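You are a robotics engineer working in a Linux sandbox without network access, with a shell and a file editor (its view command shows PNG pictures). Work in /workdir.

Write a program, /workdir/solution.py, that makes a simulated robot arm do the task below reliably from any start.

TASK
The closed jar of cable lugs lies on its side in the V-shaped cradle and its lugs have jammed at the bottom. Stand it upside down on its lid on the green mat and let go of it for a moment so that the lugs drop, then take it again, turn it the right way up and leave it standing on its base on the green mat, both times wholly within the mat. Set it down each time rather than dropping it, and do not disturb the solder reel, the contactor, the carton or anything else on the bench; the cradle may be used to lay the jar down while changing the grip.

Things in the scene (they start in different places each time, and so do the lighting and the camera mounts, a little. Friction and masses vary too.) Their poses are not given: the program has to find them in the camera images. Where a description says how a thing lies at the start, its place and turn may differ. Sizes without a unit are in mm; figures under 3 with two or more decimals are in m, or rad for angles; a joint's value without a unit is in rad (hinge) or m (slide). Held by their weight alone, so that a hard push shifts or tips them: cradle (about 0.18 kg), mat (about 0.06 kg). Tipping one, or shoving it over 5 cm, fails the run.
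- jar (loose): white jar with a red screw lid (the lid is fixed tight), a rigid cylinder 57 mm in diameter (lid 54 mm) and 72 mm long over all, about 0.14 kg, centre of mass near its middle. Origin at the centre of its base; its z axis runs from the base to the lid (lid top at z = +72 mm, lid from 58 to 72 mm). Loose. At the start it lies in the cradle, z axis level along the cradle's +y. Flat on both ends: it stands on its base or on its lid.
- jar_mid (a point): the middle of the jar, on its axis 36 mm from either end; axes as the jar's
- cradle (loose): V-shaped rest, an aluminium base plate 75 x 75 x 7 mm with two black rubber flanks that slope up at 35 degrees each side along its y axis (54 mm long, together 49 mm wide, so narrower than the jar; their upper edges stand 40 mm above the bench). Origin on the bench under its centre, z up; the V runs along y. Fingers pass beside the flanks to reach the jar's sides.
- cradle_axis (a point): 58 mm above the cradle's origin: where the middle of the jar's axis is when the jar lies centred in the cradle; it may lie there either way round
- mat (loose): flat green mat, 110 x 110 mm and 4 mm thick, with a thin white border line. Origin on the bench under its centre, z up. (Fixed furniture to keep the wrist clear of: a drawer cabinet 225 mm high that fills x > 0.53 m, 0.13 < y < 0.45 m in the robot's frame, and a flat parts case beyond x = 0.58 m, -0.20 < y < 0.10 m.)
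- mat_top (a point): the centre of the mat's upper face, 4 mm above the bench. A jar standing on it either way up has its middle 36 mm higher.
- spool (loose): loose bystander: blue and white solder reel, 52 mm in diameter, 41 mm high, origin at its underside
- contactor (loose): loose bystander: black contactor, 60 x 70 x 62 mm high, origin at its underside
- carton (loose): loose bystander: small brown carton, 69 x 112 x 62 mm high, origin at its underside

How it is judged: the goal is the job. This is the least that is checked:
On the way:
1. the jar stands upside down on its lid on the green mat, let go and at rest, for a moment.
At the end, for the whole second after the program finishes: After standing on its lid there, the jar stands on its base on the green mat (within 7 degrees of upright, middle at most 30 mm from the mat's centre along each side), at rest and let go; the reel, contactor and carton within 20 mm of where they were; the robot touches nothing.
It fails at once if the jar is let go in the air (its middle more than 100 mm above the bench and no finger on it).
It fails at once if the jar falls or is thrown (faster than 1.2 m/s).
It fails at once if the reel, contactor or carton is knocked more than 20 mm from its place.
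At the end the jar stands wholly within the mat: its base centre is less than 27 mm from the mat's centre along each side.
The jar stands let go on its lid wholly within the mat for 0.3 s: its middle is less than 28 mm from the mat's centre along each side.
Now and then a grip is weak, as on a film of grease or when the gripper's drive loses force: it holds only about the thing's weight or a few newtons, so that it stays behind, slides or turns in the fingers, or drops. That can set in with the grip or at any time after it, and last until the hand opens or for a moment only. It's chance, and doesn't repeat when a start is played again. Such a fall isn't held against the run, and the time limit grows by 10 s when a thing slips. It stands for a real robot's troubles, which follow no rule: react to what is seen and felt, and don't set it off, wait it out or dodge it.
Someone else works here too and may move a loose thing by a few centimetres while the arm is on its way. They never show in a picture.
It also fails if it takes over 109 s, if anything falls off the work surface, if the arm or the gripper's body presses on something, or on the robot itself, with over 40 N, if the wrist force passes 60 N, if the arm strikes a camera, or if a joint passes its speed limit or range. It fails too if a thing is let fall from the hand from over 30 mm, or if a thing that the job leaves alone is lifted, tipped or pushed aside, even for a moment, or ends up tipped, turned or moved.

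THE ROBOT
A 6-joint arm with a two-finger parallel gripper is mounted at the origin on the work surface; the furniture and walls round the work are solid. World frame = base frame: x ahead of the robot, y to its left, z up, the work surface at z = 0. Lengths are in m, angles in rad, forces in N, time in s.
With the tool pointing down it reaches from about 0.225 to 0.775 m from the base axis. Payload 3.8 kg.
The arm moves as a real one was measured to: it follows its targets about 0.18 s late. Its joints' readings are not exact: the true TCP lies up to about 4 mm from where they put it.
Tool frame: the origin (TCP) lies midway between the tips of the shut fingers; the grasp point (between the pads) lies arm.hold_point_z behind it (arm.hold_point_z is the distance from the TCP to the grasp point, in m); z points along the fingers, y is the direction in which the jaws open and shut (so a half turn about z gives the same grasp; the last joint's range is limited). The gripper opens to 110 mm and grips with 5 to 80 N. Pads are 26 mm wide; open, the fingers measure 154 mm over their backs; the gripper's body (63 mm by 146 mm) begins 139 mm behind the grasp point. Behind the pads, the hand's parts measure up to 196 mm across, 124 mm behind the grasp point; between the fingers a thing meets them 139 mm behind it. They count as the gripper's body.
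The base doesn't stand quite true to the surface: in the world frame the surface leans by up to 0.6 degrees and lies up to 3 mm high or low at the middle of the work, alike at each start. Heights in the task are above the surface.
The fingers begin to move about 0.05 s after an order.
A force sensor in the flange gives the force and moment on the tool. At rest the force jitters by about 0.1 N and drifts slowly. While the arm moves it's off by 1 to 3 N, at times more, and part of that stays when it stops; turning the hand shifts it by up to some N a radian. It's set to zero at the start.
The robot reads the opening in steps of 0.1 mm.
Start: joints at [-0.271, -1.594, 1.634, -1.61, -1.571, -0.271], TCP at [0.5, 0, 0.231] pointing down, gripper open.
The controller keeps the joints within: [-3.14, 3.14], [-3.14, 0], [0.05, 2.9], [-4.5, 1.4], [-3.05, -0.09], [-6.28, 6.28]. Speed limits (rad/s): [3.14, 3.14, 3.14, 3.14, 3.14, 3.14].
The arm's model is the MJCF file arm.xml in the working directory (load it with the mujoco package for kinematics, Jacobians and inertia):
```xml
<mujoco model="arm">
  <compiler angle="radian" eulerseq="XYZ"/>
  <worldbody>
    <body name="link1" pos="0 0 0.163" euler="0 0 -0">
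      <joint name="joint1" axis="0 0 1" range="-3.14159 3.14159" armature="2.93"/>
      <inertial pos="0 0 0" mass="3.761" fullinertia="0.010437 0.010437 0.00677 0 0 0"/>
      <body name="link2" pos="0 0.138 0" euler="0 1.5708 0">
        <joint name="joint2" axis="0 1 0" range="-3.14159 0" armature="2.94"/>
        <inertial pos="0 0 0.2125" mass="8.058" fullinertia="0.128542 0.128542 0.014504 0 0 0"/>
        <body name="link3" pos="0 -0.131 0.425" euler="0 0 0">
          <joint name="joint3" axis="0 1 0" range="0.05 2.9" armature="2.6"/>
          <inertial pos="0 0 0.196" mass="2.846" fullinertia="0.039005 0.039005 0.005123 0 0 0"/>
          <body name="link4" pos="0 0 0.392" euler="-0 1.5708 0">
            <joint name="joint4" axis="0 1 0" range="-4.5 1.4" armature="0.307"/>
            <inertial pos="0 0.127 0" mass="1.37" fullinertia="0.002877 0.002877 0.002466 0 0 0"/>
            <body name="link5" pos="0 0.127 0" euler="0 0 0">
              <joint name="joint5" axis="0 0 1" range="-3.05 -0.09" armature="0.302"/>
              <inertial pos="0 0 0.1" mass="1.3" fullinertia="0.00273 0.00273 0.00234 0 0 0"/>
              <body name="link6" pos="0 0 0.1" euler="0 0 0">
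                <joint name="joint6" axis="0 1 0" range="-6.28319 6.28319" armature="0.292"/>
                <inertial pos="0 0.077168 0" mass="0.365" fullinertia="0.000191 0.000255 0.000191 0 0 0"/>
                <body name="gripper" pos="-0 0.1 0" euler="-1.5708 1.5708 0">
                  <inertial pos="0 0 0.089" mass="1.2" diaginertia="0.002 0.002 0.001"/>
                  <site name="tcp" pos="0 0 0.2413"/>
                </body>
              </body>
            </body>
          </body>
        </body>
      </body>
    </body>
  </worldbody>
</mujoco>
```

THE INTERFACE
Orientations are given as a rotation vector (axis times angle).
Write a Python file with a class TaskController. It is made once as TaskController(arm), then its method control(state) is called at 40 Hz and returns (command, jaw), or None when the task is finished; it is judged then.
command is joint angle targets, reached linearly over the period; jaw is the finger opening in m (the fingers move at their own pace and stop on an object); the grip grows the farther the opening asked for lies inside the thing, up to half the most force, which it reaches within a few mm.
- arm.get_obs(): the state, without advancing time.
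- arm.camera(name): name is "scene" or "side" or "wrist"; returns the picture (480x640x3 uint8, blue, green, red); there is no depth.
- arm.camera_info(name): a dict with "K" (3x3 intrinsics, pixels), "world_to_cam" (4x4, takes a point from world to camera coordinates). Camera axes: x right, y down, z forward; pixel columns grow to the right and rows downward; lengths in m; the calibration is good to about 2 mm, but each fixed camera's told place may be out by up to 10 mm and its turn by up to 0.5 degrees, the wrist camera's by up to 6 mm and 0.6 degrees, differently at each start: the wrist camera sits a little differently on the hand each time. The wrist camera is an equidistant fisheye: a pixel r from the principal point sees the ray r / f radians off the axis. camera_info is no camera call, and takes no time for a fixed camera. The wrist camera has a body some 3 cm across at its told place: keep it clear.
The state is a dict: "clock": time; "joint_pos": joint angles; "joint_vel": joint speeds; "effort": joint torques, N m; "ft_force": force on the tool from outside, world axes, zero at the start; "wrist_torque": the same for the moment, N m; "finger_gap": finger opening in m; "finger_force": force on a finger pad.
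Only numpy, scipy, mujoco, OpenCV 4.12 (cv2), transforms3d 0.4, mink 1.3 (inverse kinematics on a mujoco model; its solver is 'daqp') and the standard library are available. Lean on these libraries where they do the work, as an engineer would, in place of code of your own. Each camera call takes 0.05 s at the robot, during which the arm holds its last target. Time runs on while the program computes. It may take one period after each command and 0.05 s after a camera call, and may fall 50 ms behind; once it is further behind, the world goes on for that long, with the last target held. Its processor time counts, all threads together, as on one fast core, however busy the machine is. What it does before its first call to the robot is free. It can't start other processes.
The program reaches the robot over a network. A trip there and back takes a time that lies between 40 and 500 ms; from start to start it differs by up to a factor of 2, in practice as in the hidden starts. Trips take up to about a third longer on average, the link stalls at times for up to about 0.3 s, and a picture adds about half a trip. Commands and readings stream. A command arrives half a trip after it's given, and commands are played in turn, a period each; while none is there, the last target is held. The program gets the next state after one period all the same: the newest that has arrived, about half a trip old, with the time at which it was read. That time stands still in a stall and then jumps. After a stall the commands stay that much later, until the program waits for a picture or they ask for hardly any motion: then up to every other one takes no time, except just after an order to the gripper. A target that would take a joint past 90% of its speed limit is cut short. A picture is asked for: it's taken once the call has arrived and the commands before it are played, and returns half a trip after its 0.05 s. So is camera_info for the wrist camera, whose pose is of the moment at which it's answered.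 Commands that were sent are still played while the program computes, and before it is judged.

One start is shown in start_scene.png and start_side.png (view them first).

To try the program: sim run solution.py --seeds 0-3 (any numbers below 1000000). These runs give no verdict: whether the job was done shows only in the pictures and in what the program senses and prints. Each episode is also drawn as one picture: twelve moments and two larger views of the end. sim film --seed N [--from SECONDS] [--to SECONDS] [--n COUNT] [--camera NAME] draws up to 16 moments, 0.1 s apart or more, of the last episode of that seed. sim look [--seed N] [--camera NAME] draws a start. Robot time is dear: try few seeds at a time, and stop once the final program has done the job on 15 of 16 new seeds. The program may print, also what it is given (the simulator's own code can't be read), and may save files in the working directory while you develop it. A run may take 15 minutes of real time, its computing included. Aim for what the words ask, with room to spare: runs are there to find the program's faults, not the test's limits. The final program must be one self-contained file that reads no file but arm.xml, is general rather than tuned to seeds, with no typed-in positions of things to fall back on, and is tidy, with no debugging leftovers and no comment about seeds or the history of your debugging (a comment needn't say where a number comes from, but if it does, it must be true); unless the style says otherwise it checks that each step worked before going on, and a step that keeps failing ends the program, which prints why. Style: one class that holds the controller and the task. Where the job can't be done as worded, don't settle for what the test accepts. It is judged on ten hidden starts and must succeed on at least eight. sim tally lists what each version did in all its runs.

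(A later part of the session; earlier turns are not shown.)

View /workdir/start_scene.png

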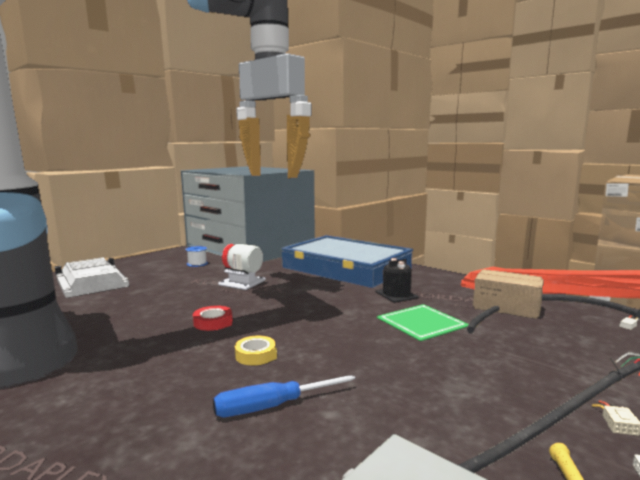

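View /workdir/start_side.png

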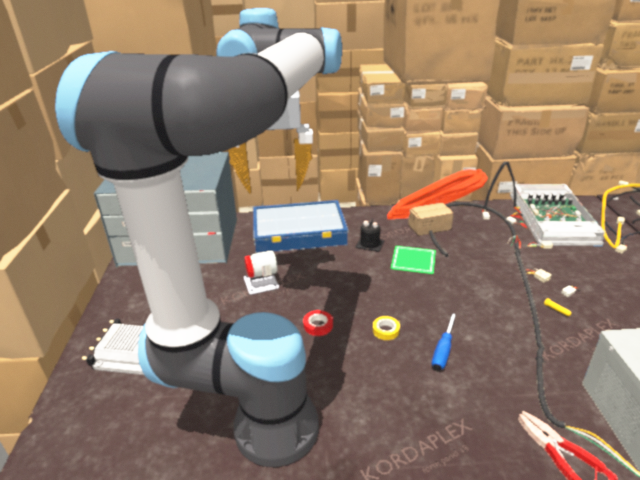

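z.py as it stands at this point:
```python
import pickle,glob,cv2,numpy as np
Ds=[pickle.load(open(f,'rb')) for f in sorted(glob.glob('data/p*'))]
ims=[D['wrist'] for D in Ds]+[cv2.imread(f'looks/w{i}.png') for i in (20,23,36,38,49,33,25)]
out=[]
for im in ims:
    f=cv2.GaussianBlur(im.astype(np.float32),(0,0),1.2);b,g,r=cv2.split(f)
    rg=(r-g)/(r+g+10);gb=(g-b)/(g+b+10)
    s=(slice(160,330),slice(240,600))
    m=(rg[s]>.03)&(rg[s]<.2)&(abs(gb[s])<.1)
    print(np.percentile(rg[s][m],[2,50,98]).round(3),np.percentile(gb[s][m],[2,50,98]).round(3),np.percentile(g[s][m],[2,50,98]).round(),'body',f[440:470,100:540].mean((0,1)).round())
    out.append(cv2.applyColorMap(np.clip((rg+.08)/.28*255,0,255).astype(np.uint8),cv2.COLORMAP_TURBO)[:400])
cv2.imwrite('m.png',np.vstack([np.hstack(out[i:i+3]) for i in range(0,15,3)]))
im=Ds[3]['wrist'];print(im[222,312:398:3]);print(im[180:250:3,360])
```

```bash
cd /workdir; cat > solution.py <<'E'
"""Stand the jar on its lid on the mat, then on its base, changing the grip in the cradle.

Each grip takes the jar across its middle with the hand leaning, and a quarter turn about the jaw
axis takes it from lying to standing or back: cradle -> lid down -> cradle -> base down.
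Jar, mat and cradle are found by fitting their outlines in the wrist camera's pictures.

A pose is (x, y, z, yaw, roll, pitch), turned in that order about the moving z, x and y axes.
The hand's frame is at the grasp point: z towards the wrist, y along the jaws, x towards the camera.
The jar's frame is at its middle with z towards the lid; the cradle's V runs along its x.
"""
from collections import Counter
from itertools import product
from types import SimpleNamespace

import cv2
import mink
import mujoco
import numpy as np
from scipy.interpolate import CubicSpline
from scipy.optimize import least_squares
from scipy.spatial.transform import Rotation

X, Y, Z, YAW, ROLL, PITCH = range(6)
PERIOD = 0.025

# The things
UPRIGHT, LYING, LID_DOWN = 0.0, np.pi / 2, np.pi            # the jar's pitch
JAR_RADIUS, JAR_HALF = 0.0285, 0.036
MAT_HALF, MAT_TOP = 0.055, 0.004
CRADLE_AXIS, CRADLE_TOP, CRADLE_RADIUS = 0.058, 0.040, 0.045
BYSTANDER_TOP = 0.065
FURNITURE = (((0.53, 0.13, -1.0), (2.0, 0.45, 0.225)),      # drawer cabinet
             ((0.58, -0.20, -1.0), (2.0, 0.10, 0.060)))     # parts case
MAP_CORNER, MAP_CELL, MAP_CELLS = np.array([0.1, -0.8]), 0.004, (200, 300)

# The hand
PAD_HALF = 0.013
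BODY_LOW, BODY_HIGH = np.array([-0.0315, -0.073, 0.139]), np.array([0.0315, 0.073, 0.21])
CAMERA_RADIUS, LINK_RADIUS = 0.022, 0.045
HAND_ROW = 345                                              # the hand fills the picture from here down
JAW_WIDE, JAW_OPEN, JAW_SHUT = 0.110, 0.082, 0.045
FIRM_GRIP = 20.0

# The motions
VIEWPOINTS = ((0.36, -0.20, 0.29), (0.36, 0.12, 0.29), (0.26, -0.42, 0.29), (0.52, -0.30, 0.29))
HOVER = 0.125
MAX_LEAN, MAX_YAW = np.radians(72), 4.6
CLEAR_VIEW_LEAN = np.radians(25)                            # from here on the camera sees under a held jar
SPEED, JOINT_SPEED = 0.45, 1.7
BUMP_FORCE, TOUCH_FORCE = 20.0, 5.0
TOUCH_RANGE, TOUCH_SPEED, TOUCH_LEAD = 0.005, 0.006, 0.0025
ON_MAT = 0.018                                              # most the jar may stand off the mat's centre
MAX_TRIES = 4


class TaskController:
    def __init__(self, arm):
        self.arm = arm
        self.model = mujoco.MjModel.from_xml_path("arm.xml")
        self.kinematics = mink.Configuration(self.model)
        self.ik_task = mink.FrameTask("tcp", "site", position_cost=1.0, orientation_cost=1.0)
        self.ik_limits = [mink.ConfigurationLimit(self.model)]
        self.tcp_in_hand = np.diag([-1.0, 1.0, -1.0, 1.0])
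        self.tcp_in_hand[Z, 3] = -arm.hold_point_z

        body = self._rings((-0.036, 0.0255), (-0.033, JAR_RADIUS), (0.015, JAR_RADIUS), (0.020, 0.026))
        lid = self._rings((0.022, 0.027), (0.036, 0.027))
        plate = np.array(list(product((-0.0375, 0.0375), (-0.0375, 0.0375), (0.0, 0.007))))
        flanks = np.array([(x, y, z) for x in (-0.027, 0.027)
                           for y, z in ((-0.0245, CRADLE_TOP), (0.0, 0.023), (0.0245, CRADLE_TOP))])
        sheet = np.array(list(product((-MAT_HALF, MAT_HALF), (-MAT_HALF, MAT_HALF), (0.0, MAT_TOP))))
        # A shape is a list of convex parts, lowest first: (colour, corner points).
        self.jar_shape = [("white", body), ("red", lid)]
        self.cradle_shape = [("white", plate), ("dark", flanks)]
        self.mat_shape = [("green", sheet)]

        self.state = self.joints = self.hand = None     # last reading, joint target, hand target
        self.jaw = JAW_WIDE
        self.intrinsics = self.camera_in_hand = None
        self.jar = self.mat = self.cradle = None        # poses in the world
        self.held = None                                # the jar's pose in the hand
        self.clutter_distance = None
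        self.task = self._run()

    def control(self, state):
        self.state = state
        try:
            next(self.task)
        except StopIteration:
            return None
        return self.joints, self.jaw

    # ---------------------------------------------------------------- the task

    def _run(self):
        """The whole job, as a generator that yields once a period. A failed step raises RuntimeError."""
        self.joints = np.array(self.state["joint_pos"])
        self.hand = self._pose(self._hand_matrix(self.joints))
        try:
            yield from self._survey()
            for goal, end in ((LID_DOWN, "lid"), (UPRIGHT, "base")):
                yield from self._stand_jar(goal)
                self._say(f"the jar stands on its {end}, {1000 * self._off_mat():.0f} mm off the mat's centre")
        except RuntimeError as why:
            self._say(f"giving up: {why}")
        yield from self._settle()

    def _stand_jar(self, goal):
        """Pick and place until the jar is seen standing free on the mat the wanted way up."""
        setbacks = Counter()
        for _ in range(4 * MAX_TRIES):
            try:
                if self.jar is None and self.held is None:
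                    yield from self._search_for_jar()
                if self.held is None and not self._stands_on_mat(goal):
                    yield from self._pick(goal)
                if self.held is not None:
                    yield from self._place(goal)
                if self._stands_on_mat(goal):
                    return
            except RuntimeError as why:
                setbacks[str(why)] += 1
                if setbacks[str(why)] >= MAX_TRIES:
                    raise
                self._say(f"{why}; trying again")
                yield from self._back_off()
        raise RuntimeError("the jar does not end up standing on the mat")

    def _stands_on_mat(self, goal):
        return self._rest_pitch(self.jar) == goal and self._off_mat() < ON_MAT

    def _off_mat(self):
        return np.abs((self.jar[:3] - self.mat[:3]) @ self._matrix(self.mat)[:3, :2]).max()

    def _survey(self):
        """Calibrate the camera, find jar, cradle and mat, and map what else stands on the bench."""
        info = self.arm.camera_info("wrist")
        self.intrinsics = np.array(info["K"])
        self.camera_in_hand = np.linalg.inv(np.array(info["world_to_cam"]) @ self._hand_matrix(self.joints))
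        views = [(yield from self._look())]
        self._calibrate(views[0])
        for place in VIEWPOINTS:
            yield from self._travel(np.r_[place, 0.0, 0.0, 0.0])
            views.append((yield from self._look()))
            if self.jar is None:
                self.jar = self._detect_jar(views[-1])
            if self.mat is None:
                self.mat = self._detect_mat(views[-1])
            if self.jar is not None and self.mat is not None:
                self.cradle = np.r_[self.jar[:2], 0.0, self.jar[YAW], 0.0, 0.0]
                self._map_clutter(views)
                return
        raise RuntimeError("cannot find the " + ("jar" if self.jar is None else "mat"))

    def _search_for_jar(self):
        """Look for a lost jar from where the hand is, then from each viewpoint, nearest first."""
        for place in [None] + sorted(VIEWPOINTS, key=lambda p: np.linalg.norm(p - self.hand[:3])):
            if place is not None:
                yield from self._travel(np.r_[place, 0.0, 0.0, 0.0])
            view = yield from self._look()
            self.jar = self._detect_jar(view)
            if self.jar is not None:
                self._update_mat(view)
                return
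        raise RuntimeError("cannot find the jar")

    def _pick(self, goal):
        """Take the jar with a grip that suits its next resting place, and lift it."""
        self.jaw = JAW_OPEN
        for _ in range(MAX_TRIES):
            grip, planned_for = self._choose_grip(goal), self.jar
            hover = self._shifted(grip, 0.04 * self._matrix(grip)[:3, Z])
            hover[Z] = max(HOVER, hover[Z])
            yield from self._travel(hover)
            self._update_jar((yield from self._look()))
            if self._same_rest(self.jar, planned_for, 0.015):
                break
        else:
            raise RuntimeError("the jar does not stay in place")

        planned_for = self.jar
        yield from self._move(self._aimed(grip), speed=0.2)
        self._update_jar((yield from self._look()))
        if not self._same_rest(self.jar, planned_for, 0.010):
            raise RuntimeError("the jar moved as the hand came down")
        if np.linalg.norm(self._aimed(grip)[:3] - self.hand[:3]) > 0.0015:
            yield from self._move(self._aimed(grip), speed=0.05)
        if self._in_cradle():
            self.cradle[[X, Y, YAW]] = self.jar[[X, Y, YAW]]

        yield from self._close()
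        self.held = self._in_hand(self.jar)
        yield from self._move(self._at_height(self.hand, HOVER), speed=0.2)

    def _place(self, goal):
        """Carry the jar to the mat, or to the cradle if the grip has to change, and set it down."""
        for _ in range(MAX_TRIES):
            spot, on_mat = self._choose_spot(goal)
            target = self._hand_over(spot, on_mat)
            if target[PITCH] < CLEAR_VIEW_LEAN:
                yield from self._travel(self._choose_viewpoint(target))
                self._update_support((yield from self._look()), on_mat)
            hover = self._at_height(self._hand_over(spot, on_mat), HOVER)
            yield from self._travel(hover)
            view = yield from self._look()
            if target[PITCH] >= CLEAR_VIEW_LEAN:
                self._update_support(view, on_mat)
            target = self._hand_over(spot, on_mat)
            if np.linalg.norm(target[:2] - hover[:2]) < 0.02 and abs(self._wrap(target - hover)[3:]).max() < 0.15:
                break
        else:
            raise RuntimeError("cannot line the jar up with its resting place")

        yield from self._move(self._at_height(target, target[Z] + 0.025), speed=0.25)
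        yield from self._move(self._at_height(target, target[Z] + TOUCH_RANGE), speed=0.06)
        touched = yield from self._touch_down(target[Z] - TOUCH_RANGE)
        if not touched or abs(self.hand[Z] - target[Z]) > 0.003:
            yield from self._look()
        error = self._wrap(self._hand_over(spot, on_mat) - self.hand)
        if abs(error[Z]) > TOUCH_RANGE + 0.001 or abs(error[PITCH]) > 0.2:
            raise RuntimeError("the jar is not seated")

        self.jar = self._pose(self._matrix(self.hand) @ self._matrix(self.held))
        yield from self._open()
        away = self._shifted(self.hand, 0.03 * self._matrix(self.hand)[:3, Z])
        yield from self._move(self._at_height(away, HOVER), speed=0.25)
        if on_mat:
            view = yield from self._look()
            self._update_jar(view)
            self._update_mat(view)

    def _back_off(self):
        """Rise clear of the bench after a failed step."""
        if self.held is None:
            yield from self._open()
        yield from self._move(self._at_height(self.hand, max(HOVER, self.hand[Z])), speed=0.2, guarded=False)

    def _say(self, text):
        print(f"{self.state['clock']:5.1f} s: {text}")

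    # ---------------------------------------------------------------- choosing grips and ways

    def _choose_grip(self, goal):
        """The hand pose on the jar that has the most room both here and where the jar goes next."""
        rest = self._rest_pitch(self.jar)
        leans = np.radians(np.arange(-70, 71, 5))
        if rest == LYING:
            turns = self._lying_turns(self.jar[YAW], self._in_cradle())
        else:
            turns = self._standing_turns(rest)
        grips, angles = self._leaning(self._aimed(self.jar)[:3], turns, leans)
        costs = (self._crowding(grips, JAW_OPEN) + 0.1 * abs(self._wrap(grips[:, YAW] - self.hand[YAW])))

        best, choice = np.inf, None
        for on_mat, surcharge in ((True, 0.0), (False, 20.0)):
            spots = self._spots(goal, on_mat)
            puts, put_angles = self._leaning(self._rest_point(on_mat), spots, leans)
            put_costs = self._put_costs(puts)
            total = (costs[:, None] + put_costs + surcharge
                     + 0.1 * abs(self._wrap(grips[:, None, YAW] - puts[:, YAW])))
            total[abs(self._wrap(angles[:, None] - put_angles)) > 0.01] = np.inf
            if rest == LYING and not on_mat:
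                total[np.cos(grips[:, None, YAW] - puts[:, YAW]) > 0] = np.inf    # only to swap its ends
            if total.min() < best:
                best, choice = total.min(), grips[total.min(axis=1).argmin()]
        if choice is None:
            raise RuntimeError("there is no room to take the jar")
        return choice

    def _choose_spot(self, goal):
        """How to put the held jar down: on the mat if this grip allows it, else in the cradle,
        else on the mat the other way up. Returns the jar's (yaw, roll, pitch) and whether on the mat."""
        for pitch, on_mat in ((goal, True), (LYING, False), (np.pi - goal, True)):
            spots = self._spots(pitch, on_mat)
            puts = np.array([self._hand_over(spot, on_mat) for spot in spots])
            costs = self._put_costs(puts) + 0.1 * abs(self._wrap(puts[:, YAW] - self.hand[YAW]))
            if np.isfinite(costs.min()):
                return spots[costs.argmin()], on_mat
        raise RuntimeError("there is no room to put the jar down")

    def _choose_viewpoint(self, target):
        """A pose from which the camera sees the bench under `target` past the held jar."""
        poses = np.array([(target[X] - back * np.cos(yaw), target[Y] - back * np.sin(yaw), HOVER + 0.02, yaw, 0, lean)
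                          for yaw in target[YAW] + np.radians(np.arange(0, 360, 45))
                          for back, lean in ((0.10, 0.0), (0.02, CLEAR_VIEW_LEAN))])
        costs = self._crowding(poses, self.jaw) + 0.3 * abs(self._wrap(poses[:, YAW] - target[YAW]))
        return poses[costs.argmin()]

    def _put_costs(self, puts):
        return self._crowding(puts, JAW_OPEN) + 1.0 * (puts[:, PITCH] < CLEAR_VIEW_LEAN)

    def _spots(self, pitch, on_mat):
        return self._standing_turns(pitch) if on_mat else self._lying_turns(self.cradle[YAW], True, both_ways=True)

    @staticmethod
    def _standing_turns(pitch):
        return np.array([(yaw, 0.0, pitch) for yaw in np.radians(np.arange(0, 360, 15))])

    @staticmethod
    def _lying_turns(yaw, may_roll, both_ways=False):
        """The (yaw, roll, pitch) that describe a jar lying along `yaw`, as seen by a hand either way round."""
        rolls = np.radians((0, -10, 10) if may_roll else (0,))
        return np.array([(yaw + half, roll, pitch) for half, lid_ahead in ((0.0, LYING), (np.pi, -LYING))
                         for pitch in ((LYING, -LYING) if both_ways else (lid_ahead,)) for roll in rolls])

    @staticmethod
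    def _leaning(point, turns, leans):
        """All hand poses at `point` for those turns of the jar, and the jar's pitch in the hand for each."""
        poses = np.array([(*point, yaw, roll, lean) for yaw, roll, _ in turns for lean in leans])
        return poses, np.repeat(turns[:, 2], len(leans)) - poses[:, PITCH]

    def _aimed(self, grip):
        """The grip brought onto the jar as last seen, high enough for the fingertips to clear the bench."""
        pose = np.r_[self.jar[:2], max(self.jar[Z], 0.033), grip[3:]]
        if self._rest_pitch(self.jar) == LYING:
            pose[YAW] += self._wrap(self.jar[YAW] - grip[YAW], np.pi)
        return pose

    def _rest_point(self, on_mat):
        return self.mat[:3] + (0, 0, MAT_TOP + JAR_HALF) if on_mat else self.cradle[:3] + (0, 0, CRADLE_AXIS)

    def _hand_over(self, spot, on_mat):
        """The hand pose at which the held jar rests on the mat or in the cradle."""
        yaw, roll, pitch = spot
        if not on_mat:
            yaw += self._wrap(self.cradle[YAW] - yaw, np.pi)
        pose = np.r_[self._rest_point(on_mat), yaw, roll, self._wrap(pitch - self.held[PITCH])]
        return self._shifted(pose, -self._matrix(pose)[:3, :3] @ self.held[:3])

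    def _crowding(self, poses, opening):
        """A cost for each hand pose that grows as room runs out; infinite where the arm cannot go."""
        frames = self._matrix(poses)
        turn, origin = frames[:, :3, :3], frames[:, None, :3, 3]
        local, radii = self._hand_spheres(opening)
        wrist, forearm, strain = self._arm_points(frames)
        points = np.concatenate([local @ turn.transpose(0, 2, 1) + origin, wrist, forearm], axis=1)
        arm_radii = np.full(points.shape[1] - len(local), LINK_RADIUS)
        fingertip = np.r_[local[:, Z] < 0.03, arm_radii < 0]
        radii = np.r_[radii, arm_radii]

        solid = np.where(fingertip, np.inf, points[..., Z] - 0.01)
        for low, high in FURNITURE:
            solid = np.minimum(solid, self._box_distance(points, low, high))
        solid = (solid - radii).min(axis=1)

        links = (forearm - origin) @ turn
        own = np.minimum(self._box_distance(links, BODY_LOW, BODY_HIGH),
                         np.linalg.norm(links - self.camera_in_hand[:3, 3], axis=-1) - CAMERA_RADIUS)
        own = own.min(axis=1) - LINK_RADIUS

        loose = np.full(len(poses), np.inf)
        if self.clutter_distance is not None:
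            cells = np.clip(((points[..., :2] - MAP_CORNER) / MAP_CELL).round().astype(int), 0, np.array(MAP_CELLS) - 1)
            aside = self.clutter_distance[cells[..., 0], cells[..., 1]]
            clutter = np.maximum(aside, points[..., Z] - BYSTANDER_TOP)
            cradle = np.maximum(np.linalg.norm(points[..., :2] - self.cradle[:2], axis=-1) - CRADLE_RADIUS,
                                points[..., Z] - CRADLE_TOP)
            cradle[np.linalg.norm(poses[:, :2] - self.cradle[:2], axis=1) < 0.025] = np.inf
            loose = (np.minimum(clutter, cradle) - radii).min(axis=1)

        def shortfall(room, wanted):
            return (np.maximum(wanted - room, 0.0) / wanted) ** 2

        costs = (4 * shortfall(solid, 0.035) + 4 * shortfall(own, 0.025) + 5 * shortfall(loose, 0.025) + 2 * strain ** 2
                 + 0.5 * poses[:, PITCH] ** 2 + 10 * poses[:, ROLL] ** 2)
        possible = (solid > 0.003) & (own > 0.003) & (strain < 1) & (abs(poses[:, PITCH]) <= MAX_LEAN)
        return np.where(possible, costs, np.inf)

    def _hand_spheres(self, opening):
        """Centres and radii of spheres that outline the hand and the jar in it, in the hand's frame."""
        inner = opening / 2
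        fingers = [(x, side * (inner + back), z) for z in np.linspace(-self.arm.hold_point_z, 0.10, 8)
                   for x in (-PAD_HALF, PAD_HALF) for side in (-1, 1) for back in (0.0, min(0.010 + 0.3 * z, 0.022))]
        slides = [(x, side * (inner + back), z) for z in (0.11, 0.139) for x in (-0.016, 0.016)
                  for side in (-1, 1) for back in (0.02, 0.043)]
        body = list(product(*(np.linspace(low, high, n) for low, high, n in zip(BODY_LOW, BODY_HIGH, (2, 7, 4)))))
        centres = np.array(fingers + slides + body + [self.camera_in_hand[:3, 3]])
        radii = np.r_[np.zeros(len(centres) - 1), CAMERA_RADIUS]
        if self.held is not None and opening < JAW_OPEN:
            return np.vstack([centres, self.held[:3]]), np.r_[radii, np.hypot(JAR_RADIUS, JAR_HALF)]
        return centres, radii

    def _arm_points(self, frames):
        """Points along the wrist and the forearm for many hand frames at once, and the strain of each
        posture: 0 if it is easy, 1 where the arm is all but stretched, folded or singular."""
        link = {n: self.model.body(f"link{n}").pos for n in range(1, 7)}
        upper, lower, offset = link[3][Z], link[4][Z], link[2][Y] + link[3][Y] + link[5][Y]
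        length = self.model.body("gripper").pos[Y] + self.model.site("tcp").pos[Z] - self.arm.hold_point_z
        back = frames[:, :3, Z]
        wrist3 = frames[:, :3, 3] + length * back
        radius = np.maximum(np.hypot(wrist3[:, X], wrist3[:, Y]), offset)
        swing = np.arctan2(wrist3[:, Y], wrist3[:, X]) - np.arcsin(offset / radius)
        across = np.c_[-np.sin(swing), np.cos(swing), 0 * swing]
        knuckle = np.cross(across, back)
        bend = np.linalg.norm(knuckle, axis=1)
        wrist2 = wrist3 - link[6][Z] * knuckle / np.maximum(bend, 1e-6)[:, None]
        wrist1 = wrist2 - link[5][Y] * across
        home = link[1] + (offset - link[5][Y]) * across - wrist1
        reach = np.linalg.norm(home, axis=1)
        home /= reach[:, None]
        cosine = np.clip((lower ** 2 + reach ** 2 - upper ** 2) / (2 * lower * reach), -1, 1)[:, None]
        to_elbow = cosine * home + np.sqrt(1 - cosine ** 2) * np.cross(across, home)
        wrist = [wrist3 - 0.08 * back, wrist3 - 0.04 * back, wrist3, (wrist3 + wrist2) / 2, wrist2]
        forearm = ([wrist1 + d * across for d in (-0.02, 0.03, 0.08)]
                   + [wrist1 + d * to_elbow for d in np.arange(0.04, 0.3, 0.04)])
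        strain = np.max([(reach - 0.72) / 0.08, (0.34 - reach) / 0.12, (0.32 - radius) / 0.10, (0.5 - bend) / 0.25], axis=0)
        return np.stack(wrist, axis=1), np.stack(forearm, axis=1), np.maximum(strain, 0.0)

    def _travel(self, target):
        """Go to a pose by the roomiest of a few ways: either sense of turn, arching up, straightening up."""
        along = np.linspace(0, 1, 21)[:, None]
        arch = np.sin(np.pi * along[:, 0])
        best, choice = np.inf, None
        for laps, rise, straighten in product((-1, 0, 1), (0.0, 0.04, 0.12), (0.0, 0.7)):
            end = target.copy()
            end[YAW] = self._wrap(target[YAW]) + 2 * np.pi * laps
            if abs(end[YAW]) > MAX_YAW:
                continue
            way = self.hand + along * (end - self.hand)
            way[:, Z] += rise * arch
            way[:, PITCH] *= 1 - straighten * arch
            cost = (self._crowding(way[1:-1], self.jaw).max() + 0.5 * abs(end[YAW] - self.hand[YAW])
                    + 8 * rise + 0.3 * straighten)
            if cost < best:
                best, choice = cost, way
        if choice is None:
            raise RuntimeError("there is no free way for the hand")
        yield from self._follow(choice, SPEED)

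    # ---------------------------------------------------------------- moving and feeling

    def _move(self, target, speed, guarded=True):
        step = target - self.hand
        step[YAW] = self._wrap(step[YAW])
        yield from self._follow(self.hand + np.linspace(0, 1, 5)[:, None] * step, speed, guarded)

    def _follow(self, way, speed, guarded=True):
        """Move smoothly through evenly spaced hand poses, minding the wrist force and the grip."""
        joints = [self.joints]
        for pose in way[1:]:
            joints.append(self._solve(pose, joints[-1]))
        knots = np.linspace(0, 1, len(way))
        joint_path, hand_path = CubicSpline(knots, joints), CubicSpline(knots, way)
        at_top_speed = max(np.linalg.norm(hand_path(knots, 1)[:, :3], axis=1).max() / speed,
                           abs(joint_path(knots, 1)).max() / JOINT_SPEED)
        steps = int((np.pi / 2 * at_top_speed + 0.25) / PERIOD)
        force = np.array(self.state["ft_force"])
        for progress in (1 - np.cos(np.linspace(0, np.pi, steps + 1)[1:])) / 2:
            self.joints, self.hand = joint_path(progress), hand_path(progress)
            yield
            if guarded and np.linalg.norm(self.state["ft_force"] - force) > BUMP_FORCE:
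                raise RuntimeError("the hand bumped into something")
            self._check_still_held()

    def _touch_down(self, lowest):
        """Creep down until the wrist feels the jar land. The target never leads the reading by much,
        which bounds the push however late the readings come. Returns whether the landing was felt."""
        yield from self._settle()
        free = self.state["ft_force"][Z]
        lag = self._hand_matrix(self.state["joint_pos"])[Z, 3] - self.hand[Z]
        for _ in range(int(5.0 / PERIOD)):
            height = self._hand_matrix(self.state["joint_pos"])[Z, 3] - lag
            landed = self.state["ft_force"][Z] - free > TOUCH_FORCE
            lower = max(self.hand[Z] - TOUCH_SPEED * PERIOD, height - TOUCH_LEAD, lowest)
            self.hand = self._at_height(self.hand, height if landed else lower)
            self.joints = self._solve(self.hand, self.joints)
            yield
            if landed:
                return True
            if height < lowest + 0.0003:
                break
        return False

    def _settle(self):
        """Hold the target until the readings show the arm at rest on it."""
        for _ in range(int(1.5 / PERIOD)):
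            if abs(self.state["joint_pos"] - self.joints).max() < 0.002 and abs(self.state["joint_vel"]).max() < 0.01:
                return
            yield

    def _close(self):
        self.jaw = JAW_SHUT
        for _ in range(int(2.0 / PERIOD)):
            yield
            if self.state["finger_force"] > FIRM_GRIP:
                break
        else:
            raise RuntimeError("the grip is not firm")
        yield from range(4)
        if abs(self.state["finger_gap"] - 2 * JAR_RADIUS) > 0.005:
            raise RuntimeError("the fingers did not close across the jar")

    def _open(self):
        self.jaw, self.held = JAW_OPEN, None
        for _ in range(int(2.5 / PERIOD)):
            yield
            if self.state["finger_gap"] > JAW_OPEN - 0.012:
                return
        raise RuntimeError("the fingers do not open")

    def _check_still_held(self):
        if self.held is not None and self.state["finger_gap"] < JAW_SHUT + 0.003:
            self.held = self.jar = None
            raise RuntimeError("the jar slipped out of the fingers")

    def _solve(self, pose, start):
        self.kinematics.update(start)
        self.ik_task.set_target(mink.SE3.from_matrix(self._matrix(pose) @ self.tcp_in_hand))
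        for _ in range(20):
            if np.linalg.norm(self.ik_task.compute_error(self.kinematics)) < 2e-5:
                return self.kinematics.q
            step = mink.solve_ik(self.kinematics, [self.ik_task], 1.0, "daqp", damping=1e-6, limits=self.ik_limits)
            self.kinematics.integrate_inplace(step, 1.0)
        raise RuntimeError("a pose is out of the arm's reach")

    def _hand_matrix(self, joints):
        self.kinematics.update(np.asarray(joints))
        tcp = self.kinematics.get_transform_frame_to_world("tcp", "site").as_matrix()
        return tcp @ np.linalg.inv(self.tcp_in_hand)

    # ---------------------------------------------------------------- keeping track of things

    def _look(self):
        """Take a wrist picture at rest; a held jar is measured in it and then masked out."""
        yield from self._settle()
        picture = self.arm.camera("wrist")
        self.state = self.arm.get_obs()
        view = self._view(picture, self._hand_matrix(self.state["joint_pos"]))
        self._check_still_held()
        if self.held is not None:
            self._update_held(view)
            self._mask(view, self.jar_shape, view.hand @ self._matrix(self.held))
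        return view

    def _update_held(self, view):
        slack = (0.01, 0.001, 0.01, 0.0, 0.0, 0.2)
        fit = self._fit(view, self.jar_shape, self.held, slack, view.hand)
        if fit is None or fit.score < 0.85:
            guesses = [(0, 0, z, 0, 0, pitch) for z in (-0.02, 0.0, 0.02)
                       for pitch in self.held[PITCH] + np.radians(np.arange(-90, 91, 15))]
            fit = self._best(fit, self._locate(view, self.jar_shape, guesses, 0.04, slack, view.hand))
        if fit is None:
            raise RuntimeError("cannot make out the jar in the hand")
        self.held = fit.pose

    def _update_jar(self, view):
        """Find the resting jar again: where it was, or failing that anywhere in the picture."""
        fit = self._fit_resting_jar(view, [self._at_rest(self.jar)], 0.03)
        self.jar = fit.pose if fit is not None and fit.score > 0.85 else self._detect_jar(view)
        if self.jar is None:
            raise RuntimeError("lost sight of the jar")

    def _detect_jar(self, view):
        best = None
        for colour, count in (("red", 4), ("white", 3)):
            for pixel in self._blobs(view, colour)[:count]:
                point = self._on_plane(view, pixel, 0.045)
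                if any(self._box_distance(point, low, high) == 0 for low, high in FURNITURE):
                    continue
                lying = [(*point, yaw, 0, LYING) for yaw in np.radians(np.arange(0, 360, 15))]
                for guesses in (lying, [(*point, 0, 0, UPRIGHT)], [(*point, 0, 0, LID_DOWN)]):
                    best = self._best(best, self._fit_resting_jar(view, guesses, 0.05))
            if best is not None and best.score > 0.85:
                break
        return None if best is None else best.pose

    def _fit_resting_jar(self, view, guesses, reach):
        lying = guesses[0][PITCH] == LYING
        fit = self._locate(view, self.jar_shape, guesses, reach, (0.02, 0.02, 0.01, 0.3 * lying, 0.0, 0.0))
        return fit if fit is not None and 0.015 < fit.pose[Z] < 0.075 else None

    def _detect_mat(self, view):
        for pixel in self._blobs(view, "green")[:2]:
            point = self._on_plane(view, pixel, 0.0)
            guesses = [(*point, yaw, 0, 0) for yaw in np.radians(np.arange(0, 90, 10))]
            fit = self._locate(view, self.mat_shape, guesses, 0.05, (0.02, 0.02, 0.003, 0.2, 0.0, 0.0))
            if fit is not None:
                return fit.pose
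        return None

    def _update_mat(self, view):
        """Measure the mat again round the resting jar, if enough of it shows."""
        self._mask(view, self.jar_shape, self._matrix(self.jar))
        self._relocate(view, self.mat_shape, self.mat)

    def _update_support(self, view, on_mat):
        shape, pose, name = (self.mat_shape, self.mat, "mat") if on_mat else (self.cradle_shape, self.cradle, "cradle")
        if not self._relocate(view, shape, pose):
            raise RuntimeError(f"cannot make out the {name}")

    def _relocate(self, view, shape, pose):
        """Correct the pose of mat or cradle in place, allowing for someone having shifted it."""
        guesses = [pose + (0, 0, 0, turn, 0, 0) for turn in np.radians(np.arange(-30, 31, 10))]
        fit = self._locate(view, shape, guesses, 0.07, (0.02, 0.02, 0.003, 0.2, 0.0, 0.0))
        if fit is not None:
            pose[:] = fit.pose
        return fit is not None

    def _map_clutter(self, views):
        """Map the distance to whatever no picture shows to be bare bench, the task's own things apart."""
        cells = np.moveaxis(np.indices(MAP_CELLS), 0, -1) * MAP_CELL + MAP_CORNER
        points = np.dstack([cells, np.full(MAP_CELLS, BYSTANDER_TOP / 2)])
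        bare, covered = np.zeros((2, *MAP_CELLS), bool)
        for view in views:
            self._mask(view, self.jar_shape, self._matrix(self.jar))
            self._mask(view, self.cradle_shape, self._matrix(self.cradle))
            view.visible[HAND_ROW - 25:] = 0
            pixels = self._project(view, points).astype(np.float32)
            seen = cv2.remap(view.visible, pixels, None, cv2.INTER_LINEAR) > 0.9
            flat = cv2.remap(np.maximum(view.colours["bench"], view.colours["green"]), pixels, None, cv2.INTER_LINEAR) > 0.5
            bare |= seen & flat
            covered |= seen & ~flat
        clutter = cv2.morphologyEx((covered & ~bare).astype(np.uint8), cv2.MORPH_OPEN, np.ones((5, 5)))
        self.clutter_distance = MAP_CELL * (cv2.distanceTransform(1 - clutter, cv2.DIST_L2, 5)
                                            - cv2.distanceTransform(clutter, cv2.DIST_L2, 5))

    def _in_cradle(self):
        return self._rest_pitch(self.jar) == LYING and self.jar[Z] > CRADLE_AXIS - 0.010

    def _in_hand(self, jar):
        """The pose in the hand of a jar that the pads have just squared up."""
        local = np.linalg.inv(self._matrix(self.hand)) @ self._matrix(jar)
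        return np.array([local[X, 3], 0, local[Z, 3], 0, 0, np.arctan2(local[X, Z], local[Z, Z])])

    def _rest_pitch(self, jar):
        up = self._matrix(jar)[Z, Z]
        return UPRIGHT if up > 0.7 else LID_DOWN if up < -0.7 else LYING

    def _at_rest(self, jar):
        axis = self._matrix(jar)[:3, Z]
        return np.r_[jar[:3], np.arctan2(axis[Y], axis[X]), 0.0, self._rest_pitch(jar)]

    def _same_rest(self, a, b, tolerance):
        return self._matrix(a)[:3, Z] @ self._matrix(b)[:3, Z] > np.cos(0.2) and np.linalg.norm(a[:3] - b[:3]) < tolerance

    # ---------------------------------------------------------------- pictures

    def _view(self, picture, hand):
        """A picture with the hand's frame, a 0..1 map for each colour and a map of what the hand leaves visible."""
        def above(value, threshold, width):
            return np.clip((value - threshold) / width + 0.5, 0, 1)

        picture = picture.astype(np.float32)
        blue, green, red = cv2.split(cv2.GaussianBlur(picture, (0, 0), 0.9) + 1)
        ruddy, yellow = (red - green) / (red + green), (green - blue) / (green + blue)
        finger = above(yellow, 0.33, 0.1) * above(ruddy, 0.05, 0.05) * above(-ruddy, -0.35, 0.05)
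        neutral = above(-abs(ruddy), -0.06, 0.04) * above(-abs(yellow), -0.09, 0.04)
        bench = (ruddy > 0.065) & (ruddy < 0.2) & (abs(yellow - 0.015) < 0.075)
        colours = {
            "finger": finger,
            "bench": cv2.medianBlur(bench.astype(np.float32), 5),
            "white": neutral * above(green, 85, 30),
            "dark": above(-np.maximum(red, green), -75, 30),
            "red": above(ruddy, 0.4, 0.2) * above((blue - green) / red, -0.13, 0.06),
            "green": cv2.morphologyEx(above(-ruddy, 0.15, 0.1) * above(yellow, 0.08, 0.06), cv2.MORPH_CLOSE, np.ones((7, 7))),
        }
        visible = 1 - cv2.dilate(finger, np.ones((3, 3)))
        visible[HAND_ROW:] = 0
        return SimpleNamespace(picture=picture, hand=hand, colours=colours, visible=visible)

    def _calibrate(self, view):
        """Correct the camera's told place by the edges of the open fingers' inner faces."""
        tip, half = -self.arm.hold_point_z, self.state["finger_gap"] / 2
        starts, ends = [], []
        for side in (-1, 1):
            corners = np.array([(PAD_HALF, side * half, tip), (-PAD_HALF, side * half, tip), (-PAD_HALF, side * half, 0.02)])
            for a, b in ((0, 1), (1, 2)) if side < 0 else ((1, 0), (2, 1)):
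                starts.append(np.linspace(corners[a], corners[b], 16)[3:-3])
                ends.append(starts[-1] + 0.01 * (corners[b] - corners[a]))
        points, ahead = (self._apply(view.hand, np.vstack(p)) for p in (starts, ends))
        told = self.camera_in_hand[:3, 3].copy()
        for reach in (20, 8, 3):
            pixels = self._project(view, points)
            normals = self._normals(self._project(view, ahead) - pixels)
            edges, found = self._snap(view, "finger", pixels, normals, reach)

            def misfit(shift):
                self.camera_in_hand[:3, 3] = told + shift
                return np.r_[((self._project(view, points) - edges) * normals).sum(axis=1)[found], shift / 0.01]

            misfit(least_squares(misfit, self.camera_in_hand[:3, 3] - told, loss="soft_l1", x_scale=0.001).x)

    def _locate(self, view, shape, guesses, reach, slack, frame=np.eye(4)):
        """Slide the shape's picture at each guess up to `reach` sideways, and fit from the best match."""
        best, choice = 0.25, None
        for guess in np.array(guesses, float):
            placed = frame @ self._matrix(guess)
            distance = self._apply(self._to_camera(view), placed[:3, 3])
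            if distance[Z] < 0.1:
                continue
            margin = int(reach * self.intrinsics[0, 0] / np.linalg.norm(distance))
            scores, _ = self._match(view, shape, placed, margin)
            _, score, _, corner = cv2.minMaxLoc(scores)
            if score > best:
                pixel = self._project(view, placed[:3, 3]) + 2 * (np.array(corner) - margin // 2)
                best, choice = score, np.r_[self._on_plane(view, pixel, guess[Z], frame), guess[3:]]
        return None if choice is None else self._fit(view, shape, choice, slack, frame)

    def _match(self, view, shape, placed, margin):
        """Agreement (-1..1) of the colours with the shape for each shift within `margin` pixels, at half
        resolution, and the share of the shape that is visible unshifted."""
        outlines = self._outlines(view, shape, placed)
        pixels = np.vstack([outline.pixels for outline in outlines])
        low = np.floor(pixels.min(axis=0)) - 8
        width, height = ((pixels.max(axis=0) + 8 - low) // 2).astype(int)
        labels = np.zeros((height, width), np.uint8)
        for label, outline in enumerate(outlines, 1):
            cv2.fillPoly(labels, [(8 * (outline.pixels - low)).astype(np.int32)], label, shift=4)

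        def window(image):
            left, top = low - 2 * (margin // 2)
            return cv2.warpAffine(image, np.array([[2.0, 0, left], [0, 2.0, top]]),
                                  (width + 2 * (margin // 2), height + 2 * (margin // 2)),
                                  flags=cv2.WARP_INVERSE_MAP | cv2.INTER_NEAREST)

        visible = window(view.visible)
        scores, total = 0.0, 1e-6
        for label, outline in enumerate(outlines, 1):
            inside = (labels == label).astype(np.float32)
            rim = cv2.dilate(inside, np.ones((7, 7))) - cv2.dilate(inside, np.ones((3, 3)))
            weight = 2.0 if outline.colour == "red" else 1.0
            colour = window(view.colours[outline.colour]) * visible
            scores += weight * (cv2.matchTemplate(colour, 2 * inside - rim, cv2.TM_CCORR)
                                - cv2.matchTemplate(visible, inside, cv2.TM_CCORR))
            total += weight * inside.sum()
        shown = visible[margin // 2:, margin // 2:][:height, :width][labels > 0]
        return scores / total, shown.sum() / max(shown.size, 1)

    def _fit(self, view, shape, guess, slack, frame):
        """Fit the shape's outline to the picture's edges. `slack` is how far each coordinate of the pose
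        may well be from the guess, 0 to hold it. Returns pose and score, or None if the fit is poor."""
        slack = np.array(slack)
        free = slack > 0
        pose = np.array(guess, float)
        for reach in (10, 6, 3, 2):
            points, normals, edges, found = self._edge_samples(view, shape, frame @ self._matrix(pose), reach)
            if found.sum() < 15:
                return None

            def misfit(change):
                pose[free] = guess[free] + change * slack[free]
                pixels = self._project(view, self._apply(frame @ self._matrix(pose), points[found]))
                return np.r_[((pixels - edges[found]) * normals[found]).sum(axis=1), 2 * change]

            misfit(least_squares(misfit, (pose - guess)[free] / slack[free], loss="cauchy", f_scale=reach / 3, max_nfev=8).x)
        agreement, shown = self._match(view, shape, frame @ self._matrix(pose), 0)
        score = (agreement.item() / max(shown, 0.4) + found.mean()) / 2 + 0.1
        return SimpleNamespace(pose=pose, score=score) if score > 0.65 else None

    def _edge_samples(self, view, shape, placed, reach):
        """Points along the shape's visible outline, their normals, the picture's edges near them, and
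        whether an edge was found."""
        outlines = self._outlines(view, shape, placed)
        samples = []
        for outline in outlines:
            length = np.r_[0, np.linalg.norm(np.diff(outline.pixels, axis=0), axis=1).cumsum()]
            along = np.linspace(0, length[-1], max(int(length[-1] / 4), 4), endpoint=False)
            points, ahead = (np.column_stack([np.interp(at, length, c) for c in outline.points.T]) for at in (along, along + 0.5))
            pixels = self._project(view, self._apply(placed, points))
            normals = self._normals(self._project(view, self._apply(placed, ahead)) - pixels)
            keep = self._sample(view.visible, (pixels - 3 * normals)[None])[0] > 0.5
            if outline is not outlines[-1]:
                front = outlines[-1].pixels.astype(np.float32)
                keep &= [cv2.pointPolygonTest(front, tuple(p), True) < -1 for p in pixels]
            edges, found = self._snap(view, outline.colour, pixels, normals, reach)
            samples.append([part[keep] for part in (points, normals, edges, found)])
        return [np.concatenate(parts) for parts in zip(*samples)]

    def _snap(self, view, colour, pixels, normals, reach):
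        """Along each outward normal, the sharpest edge at which the colour ends, and whether there is one."""
        offsets = np.arange(-reach - 2, reach + 2.1, 0.5)
        rays = pixels[:, None] + offsets[:, None] * normals[:, None]
        share, shade = self._sample(view.colours[colour], rays), self._sample(view.picture, rays)
        drop = share[:, :-8] - share[:, 8:]
        strength = (drop > 0.5) * np.linalg.norm(shade[:, 5:-3] - shade[:, 3:-5], axis=-1)
        strength *= 1 - 0.5 * abs(offsets[4:-4]) / reach
        peak = strength * (abs(np.arange(strength.shape[1]) - strength.argmax(axis=1)[:, None]) <= 2)
        offset = peak @ offsets[4:-4] / (peak.sum(axis=1) + 1e-9)
        return pixels + offset[:, None] * normals, strength.max(axis=1) > 8

    def _outlines(self, view, shape, placed):
        """The closed outline of each part of a shape, the part in front last."""
        to_camera = self._to_camera(view) @ placed
        eye = np.linalg.inv(to_camera)[:3, 3]
        outlines = []
        for colour, corners in shape if eye[Z] > shape[-1][1][:, Z].min() else shape[::-1]:
            seen = self._apply(to_camera, corners)
            flat = seen[:, :2] / np.maximum(seen[:, 2:], 0.01)
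            hull = cv2.convexHull(flat.astype(np.float32), returnPoints=False)[:, 0]
            points = corners[np.r_[hull, hull[0]]]
            outlines.append(SimpleNamespace(colour=colour, points=points, pixels=self._project(view, self._apply(placed, points))))
        return outlines

    def _mask(self, view, shape, placed):
        for outline in self._outlines(view, shape, placed):
            polygon = [outline.pixels.round().astype(np.int32)]
            cv2.fillPoly(view.visible, polygon, 0)
            cv2.polylines(view.visible, polygon, True, 0, 7)

    @staticmethod
    def _blobs(view, colour):
        """The centres of the patches of a colour, largest first."""
        patches = (view.colours[colour] * view.visible > 0.5).astype(np.uint8)
        _, _, stats, centres = cv2.connectedComponentsWithStats(patches)
        areas = stats[1:, cv2.CC_STAT_AREA]
        return [centres[1 + i] for i in np.argsort(-areas) if areas[i] > 60]

    @staticmethod
    def _best(*fits):
        return max((fit for fit in fits if fit is not None), key=lambda fit: fit.score, default=None)

    @staticmethod
    def _sample(image, pixels):
        return cv2.remap(image, pixels.astype(np.float32), None, cv2.INTER_LINEAR, borderMode=cv2.BORDER_CONSTANT)

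    @staticmethod
    def _normals(tangents):
        return tangents[:, ::-1] * (1, -1) / (np.linalg.norm(tangents, axis=1, keepdims=True) + 1e-9)

    def _to_camera(self, view):
        return np.linalg.inv(view.hand @ self.camera_in_hand)

    def _project(self, view, points):
        seen = self._apply(self._to_camera(view), points)
        aside = np.linalg.norm(seen[..., :2], axis=-1, keepdims=True) + 1e-12
        return seen[..., :2] / aside * np.arctan2(aside, seen[..., 2:]) * self.intrinsics[0, 0] + self.intrinsics[:2, 2]

    def _on_plane(self, view, pixel, height, frame=np.eye(4)):
        """Where a pixel's ray meets the plane z = height of a frame, in that frame."""
        aside = (pixel - self.intrinsics[:2, 2]) / self.intrinsics[0, 0]
        angle = np.linalg.norm(aside)
        camera = np.linalg.inv(self._to_camera(view) @ frame)
        ray = camera[:3, :3] @ np.r_[aside * np.sinc(angle / np.pi), np.cos(angle)]
        return camera[:3, 3] + ray * (height - camera[Z, 3]) / ray[Z]

    # ---------------------------------------------------------------- geometry

    @staticmethod
    def _matrix(pose):
        pose = np.asarray(pose, float)
        matrix = np.tile(np.eye(4), (*pose.shape[:-1], 1, 1))
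        matrix[..., :3, :3] = Rotation.from_euler("ZXY", pose[..., 3:]).as_matrix()
        matrix[..., :3, 3] = pose[..., :3]
        return matrix

    @staticmethod
    def _pose(matrix):
        return np.r_[matrix[:3, 3], Rotation.from_matrix(matrix[:3, :3]).as_euler("ZXY")]

    @staticmethod
    def _apply(matrix, points):
        return points @ matrix[:3, :3].T + matrix[:3, 3]

    @staticmethod
    def _shifted(pose, shift):
        return np.r_[pose[:3] + shift, pose[3:]]

    @staticmethod
    def _at_height(pose, height):
        return np.r_[pose[:2], height, pose[3:]]

    @staticmethod
    def _wrap(angle, period=2 * np.pi):
        return (angle + period / 2) % period - period / 2

    @staticmethod
    def _box_distance(points, low, high):
        return np.linalg.norm(points - np.clip(points, low, high), axis=-1)

    @staticmethod
    def _rings(*profile):
        angles = np.linspace(0, 2 * np.pi, 48, endpoint=False)
        return np.vstack([np.c_[r * np.cos(angles), r * np.sin(angles), np.full(48, z)] for z, r in profile])
E
cat > off.py <<'E'
import pickle,glob,cv2,numpy as np,time,types,sys
from solution import *
np.set_printoptions(precision=4,suppress=True,linewidth=160)
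def make(D):
    c=TaskController(types.SimpleNamespace(hold_point_z=.0189)); c.state=D['st']
    H=c._hand_matrix(D['st']['joint_pos']); c.hand=c._pose(H); c.joints=D['st']['joint_pos']
    c.intrinsics=D['wrist_i']['K']; c.camera_in_hand=np.linalg.inv(D['wrist_i']['world_to_cam']@H)
    return c,H
def draw(c,v,im,shape,M,col,s=1):
    for o in c._outlines(v,shape,M): cv2.polylines(im,[(((o.pixels+.5)*s-.5)*16).astype(np.int32)],True,col,1,cv2.LINE_AA,4)
if __name__=='__main__':
    Ds=[pickle.load(open(f,'rb')) for f in sorted(glob.glob('data/p*'))]
    ims=[D['wrist'] for D in Ds]+[cv2.imread(f'looks/w{i}.png') for i in range(20,50)]
    out=[];L=[]
    for k,im in enumerate(ims):
        c,H=make(Ds[0]);told=c.camera_in_hand[:3,3].copy()
        t=time.process_time();v=c._view(im,H);c._calibrate(v);t1=time.process_time()
        j=c._detect_jar(v);m=c._detect_mat(v);t2=time.process_time()
        f=None if j is None else c._fit_resting_jar(v,[j],.01)
        print(k,(c.camera_in_hand[:3,3]-told)*1000,j,f and round(f.score,2),m,round(t1-t,2),round(t2-t1,2))
        o=im.copy()
        if j is not None: draw(c,v,o,c.jar_shape,c._matrix(j),(255,255,0))
        if m is not None: draw(c,v,o,c.mat_shape,c._matrix(m),(255,0,255))
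        out.append(o[:400])
    cv2.imwrite('m.png',np.vstack([np.hstack(out[i:i+3]) for i in range(0,9,3)]))
E
OMP_NUM_THREADS=1 OPENBLAS_NUM_THREADS=1 python off.py
```

```text
0 [0. 0. 0.] [0.4925 0.0044 0.0542 1.9744 0.     1.5708] 0.89 [ 0.4494 -0.3025 -0.005   1.2039  0.      0.    ] 0.44 0.56
1 [ 0.0007  8.1632 -1.9286] [ 0.5654 -0.3172  0.0479  2.0874  0.      1.5708] 0.84 [ 0.5001  0.0672 -0.0032 -0.0751  0.      0.    ] 0.2 0.8
2 [0. 0. 0.] [ 0.4859 -0.3652  0.0509  1.7115  0.      1.5708] 0.95 [0.4772 0.0214 0.0002 1.2931 0.     0.    ] 0.05 0.52
3 [0. 0. 0.] [ 0.5152 -0.0335  0.0557  1.6351  0.      1.5708] 0.9 [ 0.4045 -0.2297 -0.0002  0.18    0.      0.    ] 0.04 0.44
4 [0. 0. 0.] [ 0.4833 -0.4656  0.0436  1.7005  0.      1.5708] 1.01 [ 0.4847 -0.1    -0.0059  1.1978  0.      0.    ] 0.03 0.62
5 [0. 0. 0.] None None [ 0.4449 -0.1064 -0.0001 -0.0395  0.      0.    ] 0.02 0.77
6 [0. 0. 0.] [ 0.4397 -0.0485  0.0477  1.7704  0.      1.5708] 0.94 [ 0.587  -0.3188 -0.0142  1.3111  0.      0.    ] 0.07 0.47
7 [0. 0. 0.] [ 0.4562 -0.2953  0.0532  1.5744  0.      1.5708] 0.94 [ 0.4902 -0.0148 -0.0006  0.2561  0.      0.    ] 0.02 0.5
8 [0. 0. 0.] None None [ 0.4806 -0.0138 -0.0003  0.3856  0.      0.    ] 0.06 1.18
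9 [0. 0. 0.] [ 0.4668 -0.1243  0.0529  1.2666  0.      1.5708] 0.92 [ 0.5165 -0.3396 -0.0031  1.255   0.      0.    ] 0.06 0.41
10 [0. 0. 0.] [ 0.4827 -0.2606  0.0506  2.0632  0.      1.5708] 0.94 [ 0.515  -0.1088 -0.0064  0.2678  0.      0.    ] 0.06 0.43
11 [ 0. -0.  0.] [ 0.4143 -0.1304  0.0497  1.4765  0.      1.5708] 0.96 [ 0.5368 -0.3077 -0.0001  1.3372  0.      0.    ] 0.04 0.47
12 [0. 0. 0.] [ 0.504  -0.3605  0.0483  2.248   0.      1.5708] 0.96 [ 0.4228 -0.1581 -0.0077  1.2401  0.      0.    ] 0.14 0.45
13 [ 0.0027 11.607  -2.4662] None None [ 0.3343 -0.3863 -0.0003  0.2248  0.      0.    ] 0.11 0.73
14 [0. 0. 0.] [ 0.4936 -0.0897  0.0552  1.9314  0.      1.5708] 0.88 [ 0.389  -0.4259 -0.0082  1.2955  0.      0.    ] 0.1 0.41
15 [0. 0. 0.] None None [ 0.4213 -0.1821 -0.0068  1.3273  0.      0.    ] 0.08 0.83
16 [0. 0. 0.] None None [ 0.5131 -0.4512 -0.0135  0.3509  0.      0.    ] 0.09 1.17
17 [-0.0007 -6.3607 -1.468 ] [ 0.4889 -0.1716  0.0539  1.6591  0.      1.5708] 0.91 [ 0.552  -0.4468 -0.0089  1.4768  0.      0.    ] 0.04 0.39
18 [0. 0. 0.] None None [ 0.4851 -0.3435 -0.0145  1.2501  0.      0.    ] 0.11 1.0
19 [0. 0. 0.] [ 0.5311 -0.2883  0.0556  2.2478  0.      1.5708] 0.96 [ 0.4796 -0.1281 -0.0032  1.2996  0.      0.    ] 0.08 0.48
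20 [0. 0. 0.] [ 0.45   -0.2607  0.0534  1.4613  0.      1.5708] 0.95 [0.5057 0.0264 0.     0.1213 0.     0.    ] 0.05 0.43
21 [0. 0. 0.] [ 0.5618 -0.2665  0.0511  1.771   0.      1.5708] 0.92 [ 0.5246  0.0324 -0.0024  0.0211  0.      0.    ] 0.05 0.43
22 [ 0. -0.  0.] [ 0.4504 -0.023   0.0535  1.8786  0.      1.5708] 0.88 [ 0.4382 -0.2912 -0.0055  0.3152  0.      0.    ] 0.06 0.46
23 [-0.0011 -9.1777 -1.9572] [ 0.4815 -0.466   0.0425  2.4552  0.      1.5708] 0.93 [ 0.4177 -0.1647 -0.0125  0.3255  0.      0.    ] 0.09 0.48
24 [0. 0. 0.] [ 0.4346 -0.0176  0.0487  1.8671  0.      1.5708] 0.94 [ 0.462  -0.3308 -0.0142  0.2949  0.      0.    ] 0.08 0.41
25 [0. 0. 0.] [ 0.3503 -0.3873  0.0451  3.748   0.      1.5708] 0.75 [ 0.4596 -0.1558 -0.0092  1.2171  0.      0.    ] 0.05 0.82
26 [0. 0. 0.] [0.4832 0.0146 0.0607 2.5219 0.     1.5708] 0.85 [ 0.4916 -0.2556 -0.0051 -0.0131  0.      0.    ] 0.05 1.03
27 [0. 0. 0.] [ 0.4494 -0.2724  0.0545  1.7452  0.      1.5708] 0.95 [ 0.4873  0.0577 -0.0025  1.3508  0.      0.    ] 0.04 0.48
28 [0. 0. 0.] [ 0.428  -0.3061  0.0463  1.5846  0.      1.5708] 0.98 [ 0.4408 -0.0726 -0.0085  1.4404  0.      0.    ] 0.05 0.49
29 [0. 0. 0.] None None [ 0.5136 -0.3776 -0.0004  0.0778  0.      0.    ] 0.07 1.11
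30 [ 0.0075  7.9919 -1.8997] [ 0.4527 -0.0869  0.051   2.0072  0.      1.5708] 0.67 [ 0.3649 -0.3553 -0.0002  0.2255  0.      0.    ] 0.05 1.02
31 [0. 0. 0.] None None None 0.08 0.72
32 [ 0.001  10.673  -2.3342] [ 0.5012 -0.1165  0.0565  1.9429  0.      1.5708] 0.89 [ 0.5046 -0.291  -0.0032  1.4373  0.      0.    ] 0.05 0.4
33 [ 0.0009  9.9932 -2.2325] None None [ 0.3936 -0.3837 -0.01    0.0669  0.      0.    ] 0.08 0.81
34 [0. 0. 0.] [ 0.5092 -0.0431  0.0542  1.796   0.      1.5708] 0.86 [ 0.4514 -0.4494 -0.0166  0.2184  0.      0.    ] 0.07 0.41
35 [0. 0. 0.] [ 0.4285 -0.0711  0.044   1.6389  0.      1.5708] 0.93 [ 0.5159 -0.3398 -0.0078  0.3911  0.      0.    ] 0.08 0.42
36 [0. 0. 0.] [ 0.4931 -0.022   0.0514  1.9775  0.      1.5708] 0.88 [ 0.3948 -0.3316 -0.0151  0.0066  0.      0.    ] 0.07 0.41
37 [0. 0. 0.] None None [ 0.5128 -0.3941 -0.0108  0.3956  0.      0.    ] 0.07 1.06
```

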